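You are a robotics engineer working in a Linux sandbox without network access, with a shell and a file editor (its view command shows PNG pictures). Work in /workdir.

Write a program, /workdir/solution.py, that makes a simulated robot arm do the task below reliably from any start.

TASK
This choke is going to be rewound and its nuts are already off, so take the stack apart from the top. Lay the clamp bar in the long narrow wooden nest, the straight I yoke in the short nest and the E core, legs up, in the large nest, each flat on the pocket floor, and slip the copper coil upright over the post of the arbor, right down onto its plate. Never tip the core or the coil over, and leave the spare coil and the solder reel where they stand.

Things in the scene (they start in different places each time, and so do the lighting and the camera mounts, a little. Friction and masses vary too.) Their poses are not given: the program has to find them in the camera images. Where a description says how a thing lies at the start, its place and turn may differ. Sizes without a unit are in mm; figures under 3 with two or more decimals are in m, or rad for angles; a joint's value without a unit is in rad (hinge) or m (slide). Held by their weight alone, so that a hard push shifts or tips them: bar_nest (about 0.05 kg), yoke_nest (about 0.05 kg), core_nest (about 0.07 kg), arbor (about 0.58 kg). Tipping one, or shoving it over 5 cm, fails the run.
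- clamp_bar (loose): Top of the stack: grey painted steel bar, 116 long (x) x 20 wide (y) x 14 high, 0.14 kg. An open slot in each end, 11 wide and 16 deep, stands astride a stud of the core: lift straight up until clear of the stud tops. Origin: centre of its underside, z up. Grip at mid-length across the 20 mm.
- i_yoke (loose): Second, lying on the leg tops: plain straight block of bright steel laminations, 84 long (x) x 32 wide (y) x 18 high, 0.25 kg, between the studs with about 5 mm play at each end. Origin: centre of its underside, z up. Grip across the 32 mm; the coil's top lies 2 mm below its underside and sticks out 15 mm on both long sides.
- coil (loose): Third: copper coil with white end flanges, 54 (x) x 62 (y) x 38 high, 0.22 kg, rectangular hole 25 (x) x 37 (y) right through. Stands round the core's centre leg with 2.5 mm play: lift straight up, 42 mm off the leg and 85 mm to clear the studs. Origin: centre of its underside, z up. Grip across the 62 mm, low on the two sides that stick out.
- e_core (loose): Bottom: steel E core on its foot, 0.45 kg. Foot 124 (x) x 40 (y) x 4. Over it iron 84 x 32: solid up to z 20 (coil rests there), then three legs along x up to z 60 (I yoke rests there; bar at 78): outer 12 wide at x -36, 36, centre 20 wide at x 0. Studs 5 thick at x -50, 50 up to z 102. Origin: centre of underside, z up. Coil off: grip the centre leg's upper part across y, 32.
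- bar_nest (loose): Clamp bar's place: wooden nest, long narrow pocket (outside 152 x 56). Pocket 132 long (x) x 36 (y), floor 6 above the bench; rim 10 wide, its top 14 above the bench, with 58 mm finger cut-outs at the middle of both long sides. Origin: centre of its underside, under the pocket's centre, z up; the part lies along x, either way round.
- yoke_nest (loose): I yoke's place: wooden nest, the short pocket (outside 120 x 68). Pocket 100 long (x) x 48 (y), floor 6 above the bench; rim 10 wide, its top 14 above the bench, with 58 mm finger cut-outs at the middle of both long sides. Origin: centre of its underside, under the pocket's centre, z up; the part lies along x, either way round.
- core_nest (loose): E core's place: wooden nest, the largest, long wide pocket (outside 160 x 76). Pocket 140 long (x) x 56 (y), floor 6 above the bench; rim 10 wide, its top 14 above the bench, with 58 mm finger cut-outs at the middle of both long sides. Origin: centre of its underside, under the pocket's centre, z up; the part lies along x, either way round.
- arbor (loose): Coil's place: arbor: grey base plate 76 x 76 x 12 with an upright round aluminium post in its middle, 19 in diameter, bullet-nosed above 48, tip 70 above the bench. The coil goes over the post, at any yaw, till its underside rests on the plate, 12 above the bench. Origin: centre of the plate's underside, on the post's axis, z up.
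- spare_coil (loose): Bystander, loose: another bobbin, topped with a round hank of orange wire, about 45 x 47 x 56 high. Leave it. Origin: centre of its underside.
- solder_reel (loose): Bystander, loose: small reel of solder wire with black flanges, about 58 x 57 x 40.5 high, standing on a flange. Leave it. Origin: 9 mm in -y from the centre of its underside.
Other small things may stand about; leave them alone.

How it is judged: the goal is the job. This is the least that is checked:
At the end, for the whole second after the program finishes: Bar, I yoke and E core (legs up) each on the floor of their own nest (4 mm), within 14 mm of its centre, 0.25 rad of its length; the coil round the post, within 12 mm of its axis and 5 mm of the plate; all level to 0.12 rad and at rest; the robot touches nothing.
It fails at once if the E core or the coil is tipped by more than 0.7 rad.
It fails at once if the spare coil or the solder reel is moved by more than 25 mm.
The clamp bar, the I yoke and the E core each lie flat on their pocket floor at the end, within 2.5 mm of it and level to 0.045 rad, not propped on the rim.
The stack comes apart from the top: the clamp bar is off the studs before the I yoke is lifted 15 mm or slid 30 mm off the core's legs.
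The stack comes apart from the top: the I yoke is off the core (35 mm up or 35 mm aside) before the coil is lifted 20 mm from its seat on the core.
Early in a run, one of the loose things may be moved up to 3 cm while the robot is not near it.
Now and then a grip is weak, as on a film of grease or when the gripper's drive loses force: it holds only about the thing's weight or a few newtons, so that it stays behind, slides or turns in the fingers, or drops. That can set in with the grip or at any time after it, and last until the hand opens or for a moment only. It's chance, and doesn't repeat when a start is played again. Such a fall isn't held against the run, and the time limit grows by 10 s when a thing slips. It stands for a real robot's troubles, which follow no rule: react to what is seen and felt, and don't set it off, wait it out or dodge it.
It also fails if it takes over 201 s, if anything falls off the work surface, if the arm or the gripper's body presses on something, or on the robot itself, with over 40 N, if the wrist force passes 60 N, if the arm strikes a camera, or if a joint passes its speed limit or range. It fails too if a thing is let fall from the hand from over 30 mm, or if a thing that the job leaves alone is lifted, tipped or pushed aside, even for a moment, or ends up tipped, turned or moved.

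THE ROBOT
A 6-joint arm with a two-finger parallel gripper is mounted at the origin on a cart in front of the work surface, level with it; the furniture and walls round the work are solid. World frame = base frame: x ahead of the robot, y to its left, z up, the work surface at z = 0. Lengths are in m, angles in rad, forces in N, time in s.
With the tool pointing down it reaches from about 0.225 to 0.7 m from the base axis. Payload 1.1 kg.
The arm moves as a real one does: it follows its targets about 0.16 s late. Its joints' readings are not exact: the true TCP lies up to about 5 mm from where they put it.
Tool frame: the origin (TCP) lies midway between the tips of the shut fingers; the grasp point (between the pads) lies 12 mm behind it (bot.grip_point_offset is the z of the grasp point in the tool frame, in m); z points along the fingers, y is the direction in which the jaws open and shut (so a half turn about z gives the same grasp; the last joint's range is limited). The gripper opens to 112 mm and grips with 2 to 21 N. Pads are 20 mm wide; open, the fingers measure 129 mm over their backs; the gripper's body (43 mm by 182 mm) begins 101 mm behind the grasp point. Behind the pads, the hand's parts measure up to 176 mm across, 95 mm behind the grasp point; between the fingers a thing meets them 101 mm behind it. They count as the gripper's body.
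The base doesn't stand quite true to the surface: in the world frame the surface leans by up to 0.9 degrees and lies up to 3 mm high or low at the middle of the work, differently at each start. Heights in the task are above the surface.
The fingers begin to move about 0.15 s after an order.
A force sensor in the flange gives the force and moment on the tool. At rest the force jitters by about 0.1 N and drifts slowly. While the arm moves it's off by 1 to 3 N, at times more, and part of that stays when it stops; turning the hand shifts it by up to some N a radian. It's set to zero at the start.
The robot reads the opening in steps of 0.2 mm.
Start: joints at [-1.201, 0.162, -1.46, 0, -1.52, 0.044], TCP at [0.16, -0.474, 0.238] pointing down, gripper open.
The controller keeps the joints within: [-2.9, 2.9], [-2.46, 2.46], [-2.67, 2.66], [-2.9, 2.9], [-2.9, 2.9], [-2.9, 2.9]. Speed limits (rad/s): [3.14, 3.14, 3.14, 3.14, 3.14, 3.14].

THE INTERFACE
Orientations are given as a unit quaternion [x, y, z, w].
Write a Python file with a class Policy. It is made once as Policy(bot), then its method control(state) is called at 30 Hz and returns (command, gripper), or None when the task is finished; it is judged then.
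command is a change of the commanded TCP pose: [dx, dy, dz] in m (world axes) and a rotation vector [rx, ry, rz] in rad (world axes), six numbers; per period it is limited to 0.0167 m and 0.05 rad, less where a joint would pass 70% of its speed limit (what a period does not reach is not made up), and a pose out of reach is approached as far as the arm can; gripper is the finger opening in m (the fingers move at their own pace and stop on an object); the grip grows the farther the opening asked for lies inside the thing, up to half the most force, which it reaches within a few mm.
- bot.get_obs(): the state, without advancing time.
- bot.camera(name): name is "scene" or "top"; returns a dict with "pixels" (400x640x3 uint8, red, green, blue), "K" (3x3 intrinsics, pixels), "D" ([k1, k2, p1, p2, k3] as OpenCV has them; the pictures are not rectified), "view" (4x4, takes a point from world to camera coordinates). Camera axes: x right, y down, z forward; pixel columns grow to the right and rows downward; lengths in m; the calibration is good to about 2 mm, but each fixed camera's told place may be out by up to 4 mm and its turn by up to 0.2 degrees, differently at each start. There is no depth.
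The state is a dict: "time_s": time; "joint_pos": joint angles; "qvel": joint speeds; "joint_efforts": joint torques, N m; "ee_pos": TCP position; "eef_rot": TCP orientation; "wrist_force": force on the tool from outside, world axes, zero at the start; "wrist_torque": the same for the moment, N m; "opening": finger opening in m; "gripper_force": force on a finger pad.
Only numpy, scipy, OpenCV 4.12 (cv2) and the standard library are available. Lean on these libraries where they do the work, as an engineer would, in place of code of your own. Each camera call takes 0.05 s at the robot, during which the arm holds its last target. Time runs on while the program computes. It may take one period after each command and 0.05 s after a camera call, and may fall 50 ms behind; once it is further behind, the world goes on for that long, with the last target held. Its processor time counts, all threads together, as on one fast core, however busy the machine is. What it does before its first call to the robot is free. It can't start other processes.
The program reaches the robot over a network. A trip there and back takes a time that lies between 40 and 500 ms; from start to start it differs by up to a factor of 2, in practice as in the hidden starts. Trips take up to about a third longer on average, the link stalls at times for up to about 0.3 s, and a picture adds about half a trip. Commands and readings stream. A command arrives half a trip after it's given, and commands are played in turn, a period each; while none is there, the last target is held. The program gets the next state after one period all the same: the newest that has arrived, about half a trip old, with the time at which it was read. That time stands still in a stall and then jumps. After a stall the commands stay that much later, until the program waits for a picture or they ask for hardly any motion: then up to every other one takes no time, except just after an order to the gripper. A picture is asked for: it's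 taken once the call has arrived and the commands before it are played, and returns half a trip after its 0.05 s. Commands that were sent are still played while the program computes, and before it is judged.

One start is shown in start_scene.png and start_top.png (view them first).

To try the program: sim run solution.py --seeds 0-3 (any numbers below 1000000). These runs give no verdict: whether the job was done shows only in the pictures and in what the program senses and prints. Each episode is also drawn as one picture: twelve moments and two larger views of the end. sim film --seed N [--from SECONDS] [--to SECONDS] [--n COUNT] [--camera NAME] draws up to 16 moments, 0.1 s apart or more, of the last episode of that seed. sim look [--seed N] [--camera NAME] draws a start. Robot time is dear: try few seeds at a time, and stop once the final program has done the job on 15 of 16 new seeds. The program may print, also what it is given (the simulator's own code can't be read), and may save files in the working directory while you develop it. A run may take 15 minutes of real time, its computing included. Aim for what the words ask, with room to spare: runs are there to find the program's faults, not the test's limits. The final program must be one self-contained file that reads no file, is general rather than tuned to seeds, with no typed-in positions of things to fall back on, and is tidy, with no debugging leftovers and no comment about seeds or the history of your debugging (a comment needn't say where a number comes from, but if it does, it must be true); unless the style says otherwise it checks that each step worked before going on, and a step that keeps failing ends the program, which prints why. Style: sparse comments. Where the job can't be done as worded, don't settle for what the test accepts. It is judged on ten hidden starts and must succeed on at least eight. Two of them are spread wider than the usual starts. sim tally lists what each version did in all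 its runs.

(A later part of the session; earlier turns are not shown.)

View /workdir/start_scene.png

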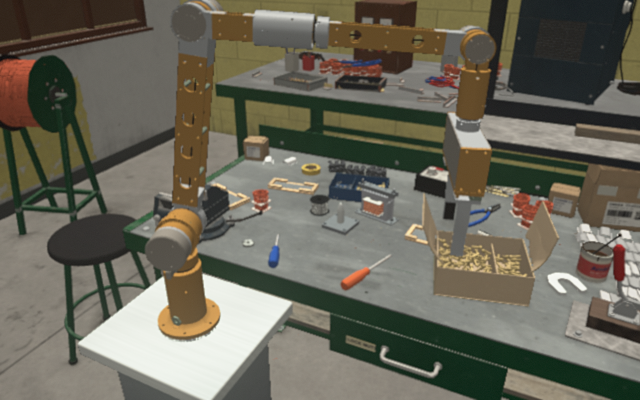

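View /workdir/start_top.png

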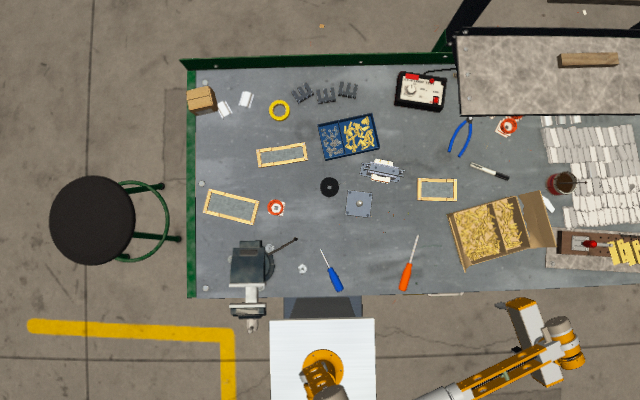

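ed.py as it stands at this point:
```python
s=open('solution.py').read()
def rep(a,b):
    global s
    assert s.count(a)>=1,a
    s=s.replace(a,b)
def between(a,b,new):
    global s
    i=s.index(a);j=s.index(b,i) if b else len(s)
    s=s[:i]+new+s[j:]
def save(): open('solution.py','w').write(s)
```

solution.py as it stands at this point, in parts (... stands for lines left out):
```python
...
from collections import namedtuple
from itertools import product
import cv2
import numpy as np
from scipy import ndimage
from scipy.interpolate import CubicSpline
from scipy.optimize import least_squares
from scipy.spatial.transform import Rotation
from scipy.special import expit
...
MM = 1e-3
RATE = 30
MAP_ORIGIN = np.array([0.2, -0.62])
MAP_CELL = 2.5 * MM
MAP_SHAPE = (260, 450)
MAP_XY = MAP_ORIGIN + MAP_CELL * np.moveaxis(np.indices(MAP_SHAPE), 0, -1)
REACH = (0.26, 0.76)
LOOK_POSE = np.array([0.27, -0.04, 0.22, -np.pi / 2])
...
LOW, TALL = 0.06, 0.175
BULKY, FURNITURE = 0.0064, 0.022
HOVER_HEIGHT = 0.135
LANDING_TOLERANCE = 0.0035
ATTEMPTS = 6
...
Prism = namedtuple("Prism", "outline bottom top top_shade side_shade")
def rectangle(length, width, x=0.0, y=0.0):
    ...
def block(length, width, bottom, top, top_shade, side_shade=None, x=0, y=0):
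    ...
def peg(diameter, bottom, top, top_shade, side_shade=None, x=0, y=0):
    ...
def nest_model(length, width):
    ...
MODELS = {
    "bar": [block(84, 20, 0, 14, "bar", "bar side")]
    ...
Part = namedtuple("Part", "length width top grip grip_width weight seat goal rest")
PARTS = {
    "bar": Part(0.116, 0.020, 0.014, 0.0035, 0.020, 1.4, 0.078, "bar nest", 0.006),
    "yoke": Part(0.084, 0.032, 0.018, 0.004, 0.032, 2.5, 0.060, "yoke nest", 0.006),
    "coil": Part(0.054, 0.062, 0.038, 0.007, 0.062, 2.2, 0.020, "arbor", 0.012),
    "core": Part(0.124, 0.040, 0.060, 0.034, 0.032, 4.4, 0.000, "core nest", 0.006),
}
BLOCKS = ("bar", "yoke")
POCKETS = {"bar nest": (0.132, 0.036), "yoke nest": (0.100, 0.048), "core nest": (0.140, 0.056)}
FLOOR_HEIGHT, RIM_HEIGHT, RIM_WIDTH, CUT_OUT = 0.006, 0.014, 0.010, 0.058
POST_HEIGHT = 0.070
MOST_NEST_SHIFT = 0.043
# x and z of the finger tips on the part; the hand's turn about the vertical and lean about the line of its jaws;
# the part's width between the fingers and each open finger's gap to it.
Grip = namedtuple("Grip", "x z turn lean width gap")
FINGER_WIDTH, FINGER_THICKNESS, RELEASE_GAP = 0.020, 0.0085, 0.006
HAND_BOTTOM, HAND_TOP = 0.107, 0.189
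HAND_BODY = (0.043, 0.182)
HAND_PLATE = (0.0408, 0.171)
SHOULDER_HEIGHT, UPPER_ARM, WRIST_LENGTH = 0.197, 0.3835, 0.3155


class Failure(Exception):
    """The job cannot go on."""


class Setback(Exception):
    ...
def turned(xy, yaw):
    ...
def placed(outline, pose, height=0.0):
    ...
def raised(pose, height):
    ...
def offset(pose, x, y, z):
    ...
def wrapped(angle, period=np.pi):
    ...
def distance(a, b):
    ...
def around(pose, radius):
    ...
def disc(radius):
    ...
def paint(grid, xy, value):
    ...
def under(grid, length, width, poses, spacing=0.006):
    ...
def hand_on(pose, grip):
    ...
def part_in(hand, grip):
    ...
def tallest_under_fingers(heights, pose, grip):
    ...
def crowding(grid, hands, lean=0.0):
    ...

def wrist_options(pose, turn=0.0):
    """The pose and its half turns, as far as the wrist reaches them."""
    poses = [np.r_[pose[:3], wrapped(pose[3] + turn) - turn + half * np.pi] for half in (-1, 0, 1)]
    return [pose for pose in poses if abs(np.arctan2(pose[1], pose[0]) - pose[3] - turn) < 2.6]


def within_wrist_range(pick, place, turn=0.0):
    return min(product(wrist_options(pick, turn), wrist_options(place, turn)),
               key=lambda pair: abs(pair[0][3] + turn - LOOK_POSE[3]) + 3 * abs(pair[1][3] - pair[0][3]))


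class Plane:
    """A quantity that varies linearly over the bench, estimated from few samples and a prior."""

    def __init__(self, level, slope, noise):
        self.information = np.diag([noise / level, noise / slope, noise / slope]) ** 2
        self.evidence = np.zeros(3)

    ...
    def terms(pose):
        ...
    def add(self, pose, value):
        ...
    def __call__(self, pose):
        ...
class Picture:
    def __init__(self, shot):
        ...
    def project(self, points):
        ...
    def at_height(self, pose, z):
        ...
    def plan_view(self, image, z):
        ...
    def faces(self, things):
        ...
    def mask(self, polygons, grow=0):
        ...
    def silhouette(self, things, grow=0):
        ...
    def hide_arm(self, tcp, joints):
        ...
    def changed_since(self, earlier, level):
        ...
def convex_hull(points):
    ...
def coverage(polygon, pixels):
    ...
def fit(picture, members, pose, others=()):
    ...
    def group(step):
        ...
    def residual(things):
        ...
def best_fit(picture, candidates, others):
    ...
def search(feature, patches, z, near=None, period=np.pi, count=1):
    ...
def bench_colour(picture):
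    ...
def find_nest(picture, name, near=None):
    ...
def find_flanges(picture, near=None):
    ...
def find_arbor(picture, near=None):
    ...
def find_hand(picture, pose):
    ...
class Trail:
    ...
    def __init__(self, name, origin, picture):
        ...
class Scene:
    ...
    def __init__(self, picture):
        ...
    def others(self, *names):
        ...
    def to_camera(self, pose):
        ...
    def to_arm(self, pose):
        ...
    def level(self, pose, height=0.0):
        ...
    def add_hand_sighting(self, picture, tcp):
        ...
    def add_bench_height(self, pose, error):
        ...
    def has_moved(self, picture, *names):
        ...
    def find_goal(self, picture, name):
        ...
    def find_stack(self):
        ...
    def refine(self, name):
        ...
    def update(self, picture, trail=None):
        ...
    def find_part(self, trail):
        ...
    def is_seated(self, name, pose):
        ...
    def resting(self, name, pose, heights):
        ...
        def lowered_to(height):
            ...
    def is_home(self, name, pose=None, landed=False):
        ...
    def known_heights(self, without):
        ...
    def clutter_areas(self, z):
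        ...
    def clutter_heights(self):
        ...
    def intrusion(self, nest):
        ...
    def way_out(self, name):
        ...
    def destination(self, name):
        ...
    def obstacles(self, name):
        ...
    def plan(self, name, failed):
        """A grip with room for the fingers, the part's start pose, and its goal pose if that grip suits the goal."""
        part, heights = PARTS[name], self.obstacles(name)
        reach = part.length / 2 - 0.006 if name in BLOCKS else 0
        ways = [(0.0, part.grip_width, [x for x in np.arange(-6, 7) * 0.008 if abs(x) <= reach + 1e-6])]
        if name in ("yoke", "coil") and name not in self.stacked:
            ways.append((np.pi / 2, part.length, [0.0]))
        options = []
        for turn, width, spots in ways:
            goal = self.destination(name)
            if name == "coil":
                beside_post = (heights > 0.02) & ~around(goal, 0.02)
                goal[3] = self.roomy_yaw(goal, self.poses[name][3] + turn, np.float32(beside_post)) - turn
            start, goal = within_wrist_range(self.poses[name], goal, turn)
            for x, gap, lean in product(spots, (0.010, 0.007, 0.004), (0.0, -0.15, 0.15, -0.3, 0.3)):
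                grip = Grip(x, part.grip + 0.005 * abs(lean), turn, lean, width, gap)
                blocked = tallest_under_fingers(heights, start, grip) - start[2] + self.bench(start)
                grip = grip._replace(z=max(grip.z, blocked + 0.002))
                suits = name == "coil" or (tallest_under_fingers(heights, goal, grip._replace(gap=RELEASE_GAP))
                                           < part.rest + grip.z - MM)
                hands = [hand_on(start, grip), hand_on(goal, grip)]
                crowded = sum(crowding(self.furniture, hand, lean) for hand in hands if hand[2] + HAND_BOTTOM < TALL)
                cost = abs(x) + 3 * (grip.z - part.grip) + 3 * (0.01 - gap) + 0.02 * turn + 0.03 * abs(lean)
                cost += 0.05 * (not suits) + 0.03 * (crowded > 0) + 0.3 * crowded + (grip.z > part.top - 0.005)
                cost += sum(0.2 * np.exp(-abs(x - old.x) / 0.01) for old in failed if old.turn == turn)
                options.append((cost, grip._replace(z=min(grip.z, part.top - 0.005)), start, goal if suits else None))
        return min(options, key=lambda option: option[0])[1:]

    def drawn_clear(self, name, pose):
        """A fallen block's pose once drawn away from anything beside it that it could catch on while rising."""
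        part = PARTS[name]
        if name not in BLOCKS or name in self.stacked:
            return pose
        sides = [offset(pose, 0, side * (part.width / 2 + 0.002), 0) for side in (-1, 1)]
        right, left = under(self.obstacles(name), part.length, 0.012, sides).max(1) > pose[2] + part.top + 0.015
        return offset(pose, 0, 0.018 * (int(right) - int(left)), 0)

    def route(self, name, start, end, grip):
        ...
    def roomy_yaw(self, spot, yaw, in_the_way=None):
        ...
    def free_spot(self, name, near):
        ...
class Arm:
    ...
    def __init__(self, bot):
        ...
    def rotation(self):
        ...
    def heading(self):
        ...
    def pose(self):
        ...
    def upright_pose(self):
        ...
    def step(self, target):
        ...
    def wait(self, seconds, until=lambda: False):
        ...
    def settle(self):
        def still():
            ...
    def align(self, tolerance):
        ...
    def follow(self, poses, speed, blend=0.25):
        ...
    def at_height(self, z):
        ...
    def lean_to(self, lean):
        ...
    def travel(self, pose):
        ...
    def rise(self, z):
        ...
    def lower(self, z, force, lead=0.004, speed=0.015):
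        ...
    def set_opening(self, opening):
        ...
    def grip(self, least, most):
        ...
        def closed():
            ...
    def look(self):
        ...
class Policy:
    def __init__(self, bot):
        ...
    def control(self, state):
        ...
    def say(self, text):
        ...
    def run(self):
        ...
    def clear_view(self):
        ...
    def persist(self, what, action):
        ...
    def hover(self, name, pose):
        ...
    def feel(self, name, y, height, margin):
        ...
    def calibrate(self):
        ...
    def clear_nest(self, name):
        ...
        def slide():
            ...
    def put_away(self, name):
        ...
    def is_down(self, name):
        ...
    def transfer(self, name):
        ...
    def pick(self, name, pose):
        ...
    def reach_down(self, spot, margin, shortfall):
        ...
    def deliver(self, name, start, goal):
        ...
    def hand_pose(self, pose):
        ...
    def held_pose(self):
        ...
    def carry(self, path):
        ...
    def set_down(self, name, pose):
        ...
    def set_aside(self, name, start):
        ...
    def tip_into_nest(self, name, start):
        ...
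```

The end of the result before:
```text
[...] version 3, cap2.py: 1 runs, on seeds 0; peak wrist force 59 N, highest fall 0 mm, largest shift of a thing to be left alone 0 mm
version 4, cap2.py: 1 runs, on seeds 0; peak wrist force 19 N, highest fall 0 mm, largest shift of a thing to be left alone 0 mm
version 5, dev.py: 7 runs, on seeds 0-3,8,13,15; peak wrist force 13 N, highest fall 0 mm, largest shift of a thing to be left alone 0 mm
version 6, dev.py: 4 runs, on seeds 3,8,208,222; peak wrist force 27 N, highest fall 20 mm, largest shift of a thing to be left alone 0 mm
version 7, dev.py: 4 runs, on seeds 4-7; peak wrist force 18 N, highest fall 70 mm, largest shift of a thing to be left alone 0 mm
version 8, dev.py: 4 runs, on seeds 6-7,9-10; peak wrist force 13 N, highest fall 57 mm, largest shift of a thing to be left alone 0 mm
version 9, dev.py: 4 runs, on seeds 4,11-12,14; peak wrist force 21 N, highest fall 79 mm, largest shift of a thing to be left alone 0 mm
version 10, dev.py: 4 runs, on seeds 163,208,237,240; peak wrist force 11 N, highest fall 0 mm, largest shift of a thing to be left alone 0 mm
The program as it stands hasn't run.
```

```bash
cd /workdir && cat -n solution.py | sed -n '753,922p'
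```

```text
   753	    def pose(self):
   754	        return np.r_[self.state["ee_pos"], self.target[3] + wrapped(self.heading() - self.target[3], 2 * np.pi)]
   755	
   756	    def upright_pose(self):
   757	        """The TCP pose that would put the top of the hand where it is now, were the hand exactly upright."""
   758	        return self.pose() - np.r_[HAND_TOP * self.rotation().apply([0, 0, 1])[:2], 0, 0]
   759	
   760	    def step(self, target):
   761	        change, self.target = target - self.target, np.array(target)
   762	        yield np.r_[change[:3], 0, 0, change[3]]
   763	        if self.held_width and self.state["opening"] < self.held_width - 0.004 and self.state["gripper_force"] < 0.5:
   764	            self.held_width = None
   765	            raise Setback("it slipped out of the fingers")
   766	
   767	    def wait(self, seconds, until=lambda: False):
   768	        for _ in range(round(seconds * RATE)):
   769	            if until():
   770	                return True
   771	            yield from self.step(self.target)
   772	        return False
   773	
   774	    def settle(self):
   775	        def still():
   776	            return np.abs(self.state["qvel"]).max() < 0.02 and np.abs(self.pose() - self.target)[:3].max() < 0.003
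   777	
   778	        yield from self.wait(2, still)
   779	
   780	    def align(self, tolerance):
   781	        """If the target has drifted from the readings, reset it and point straight down; only in free air."""
   782	        if np.abs(self.upright_pose() - self.target)[:3].max() >= tolerance:
   783	            self.target = self.pose()
   784	            down = Rotation.from_euler("xz", [np.pi, self.target[3]])
   785	            yield np.r_[0, 0, 0, np.clip((down * self.rotation().inv()).as_rotvec(), -0.02, 0.02)]
   786	
   787	    def follow(self, poses, speed, blend=0.25):
   788	        poses = np.vstack([self.target, poses])
   789	        legs = np.diff(poses, axis=0)
   790	        stretch = np.clip(np.linalg.norm(poses[:, :2], axis=1) - 0.62, 0, None) * 6 + 1
   791	        durations = np.maximum(np.linalg.norm(legs[:, :3], axis=1) / speed * np.maximum(stretch[1:], stretch[:-1]),
   792	                               np.abs(legs[:, 3]) / 0.9)
   793	        times = np.r_[0, np.cumsum(durations + 1e-6)] * RATE
   794	        width = round(blend * RATE) | 1
   795	        ticks = np.arange(1 - width, times[-1] + width)
   796	        track = np.array([np.interp(ticks, times, column) for column in poses.T]).T
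   797	        for _ in range(2):
   798	            track = ndimage.uniform_filter1d(track, width, axis=0, mode="nearest")
   799	        for target in track[1:]:
   800	            yield from self.step(target)
   801	
   802	    def at_height(self, z):
   803	        return np.r_[self.target[:2], z, self.target[3]]
   804	
   805	    def lean_to(self, lean):
   806	        """Tip the top of the hand towards its own x axis, about the finger tips."""
   807	        change, self.lean = lean - self.lean, lean
   808	        ease = np.cos(np.linspace(0, np.pi, 1 + round(abs(change) / 0.25 * RATE)))
   809	        for share in -np.diff(ease) / 2:
   810	            yield np.r_[0, 0, 0, turned([0, change * share], self.target[3]), 0]
   811	
   812	    def travel(self, pose):
   813	        """Up, across and down, upright; the arm passes high near its base, where the tall furniture is."""
   814	        if self.lean:
   815	            yield from self.follow([self.at_height(max(HOVER_HEIGHT, self.target[2]))], 0.15)
   816	            yield from self.lean_to(0.0)
   817	        ends = [np.r_[end[:2], max(end[2], np.interp(np.hypot(*end[:2]), [0.6, 0.7], [0.2, 0.16])), end[3]]
   818	                for end in (self.target, pose)]
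   819	        yield from self.follow([*ends, pose], 0.3)
   820	
   821	    def rise(self, z):
   822	        """Go straight up, starting slowly: joint friction throws a quick start sideways."""
   823	        for height, speed in ((0.005, 0.008), (0.008, 0.025)):
   824	            for _ in range(round(height / speed * RATE)):
   825	                yield from self.step(raised(self.target, speed / RATE))
   826	        yield from self.follow([self.at_height(max(z, self.target[2]))], 0.07, 0.12)
   827	
   828	    def lower(self, z, force, lead=0.004, speed=0.015):
   829	        """Go down to z or until something pushes back; returns the height of the touch, or None.
   830	
   831	        The target never leads the last reading by much, which bounds the force however late the readings are.
   832	        """
   833	        yield from self.settle()
   834	        samples = []
   835	        for _ in range(5):
   836	            samples.append(self.state["wrist_force"][2])
   837	            yield from self.step(self.target)
   838	        rest, sag = np.median(samples), self.target[2] - self.pose()[2]
   839	        pressed, heights = 0, []
   840	        while True:
   841	            height = self.pose()[2]
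   842	            heights.append(height)
   843	            pressed = pressed + 1 if self.state["wrist_force"][2] - rest > force else 0
   844	            stalled = len(heights) > 3 * RATE and heights[-3 * RATE] - height < 0.5 * MM
   845	            resting = self.target[2] <= z and np.abs(self.state["qvel"]).max() < 0.004
   846	            if pressed >= 2:
   847	                return height
   848	            if height + sag < z + (1.5 if resting else 0.4) * MM:
   849	                return None
   850	            if stalled:
   851	                return height
   852	            next_z = max(z, self.target[2] - speed / RATE, height + sag - lead)
   853	            yield from self.step(self.at_height(min(next_z, self.target[2])))
   854	
   855	    def set_opening(self, opening):
   856	        self.held_width = None
   857	        self.opening = opening
   858	        yield from self.wait(2.5, lambda: abs(self.state["opening"] - opening) < 0.002)
   859	
   860	    def grip(self, least, most):
   861	        """Close on something between the least and the most width; returns its width."""
   862	        self.opening = max(least - 0.009, 0)
   863	        history = []
   864	
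   865	        def closed():
   866	            history.append((self.state["time_s"], self.state["opening"]))
   867	            recent = [opening for time, opening in set(history) if time > history[-1][0] - 0.2]
   868	            return len(recent) > 3 and np.ptp(recent) < 0.3 * MM and history[-1][1] < history[0][1] - 0.002
   869	
   870	        yield from self.wait(3, closed)
   871	        width = self.state["opening"]
   872	        if not least <= width <= most:
   873	            raise Setback(f"the fingers closed to {width / MM:.0f} mm")
   874	        if self.state["gripper_force"] < 6:
   875	            raise Setback("the grip is weak")
   876	        self.held_width = width
   877	        return width
   878	
   879	    def look(self):
   880	        yield from self.wait(0.3)
   881	        picture = Picture(self.bot.camera("top"))
   882	        self.state = self.bot.get_obs()
   883	        if np.abs(self.state["qvel"]).max() > 0.02:
   884	            yield from self.settle()
   885	            picture = Picture(self.bot.camera("top"))
   886	            self.state = self.bot.get_obs()
   887	        picture.hide_arm(self.pose(), self.state["joint_pos"])
   888	        return picture
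   889	
   890	
   891	class Policy:
   892	    def __init__(self, bot):
   893	        self.arm = Arm(bot)
   894	        self.scene = None
   895	        self.grip = None
   896	        self.trail = None
   897	        self.job = self.run()
   898	
   899	    def control(self, state):
   900	        self.arm.state = state
   901	        command = next(self.job, None)
   902	        return None if command is None else (command, self.arm.opening)
   903	
   904	    def say(self, text):
   905	        print(f"{self.arm.state['time_s']:6.1f} s  {text}")
   906	
   907	    def run(self):
   908	        try:
   909	            self.scene = Scene((yield from self.clear_view()))
   910	            yield from self.arm.align(0)
   911	            yield from self.calibrate()
   912	            for name in PARTS:
   913	                yield from self.put_away(name)
   914	            astray = [name for name in PARTS if not self.scene.is_home(name, landed=True)]
   915	            if astray:
   916	                raise Failure(f"out of place at the end: {', '.join(astray)}")
   917	            self.say("done")
   918	        except Failure as failure:
   919	            self.say(f"giving up: {failure}")
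   920	
   921	    def clear_view(self):
   922	        yield from self.arm.travel(LOOK_POSE)
```

```bash
cd /workdir && cat > /tmp/e.py <<'E'
from ed import *
between('def within_wrist_range','class Plane','''def wrist_pairs(pick, place, turn=0.0):
    """The ways to hold the hand at two poses, the least turning first."""
    return sorted(product(wrist_options(pick, turn), wrist_options(place, turn)),
                  key=lambda pair: abs(pair[0][3] + turn - LOOK_POSE[3]) + 3 * abs(pair[1][3] - pair[0][3]))


def overreaches(hand, lean):
    """Whether leaning the hand while it hovers over a pose would stretch the arm too far."""
    def stretch(angle):
        wrist = offset(hand, WRIST_LENGTH * np.sin(angle), 0, 0)
        return np.linalg.norm([*wrist[:2], HOVER_HEIGHT + WRIST_LENGTH * np.cos(angle) - SHOULDER_HEIGHT])

    return stretch(lean) > max(MOST_STRETCH, stretch(0))


''')
rep('SHOULDER_HEIGHT, UPPER_ARM, WRIST_LENGTH = 0.197, 0.3835, 0.3155','SHOULDER_HEIGHT, UPPER_ARM, WRIST_LENGTH, MOST_STRETCH = 0.197, 0.3835, 0.3155, 0.78')
between('        options = []\n        for turn, width','    def drawn_clear','''        options = []
        for turn, width, spots in ways:
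            goal = self.destination(name)
            if name == "coil":
                beside_post = (heights > 0.02) & ~around(goal, 0.02)
                goal[3] = self.roomy_yaw(goal, self.poses[name][3] + turn, np.float32(beside_post)) - turn
            pairs = wrist_pairs(self.poses[name], goal, turn)
            for x, gap in product(spots, (0.010, 0.007, 0.004)):
                for rank, (start, goal) in enumerate(pairs):
                    for lean in LEANS:
                        cost, grip, suits = self.rate(name, Grip(x, 0, turn, lean, width, gap), start, goal, heights)
                        cost += sum(0.2 * np.exp(-abs(x - old.x) / 0.01) for old in failed if old.turn == turn)
                        options.append((cost + 0.004 * rank, grip, start, goal if suits else None))
                        if not self.is_crowded(grip, start, goal):
                            break
        return min(options, key=lambda option: option[0])[1:]

''')
save()
E
echo
```

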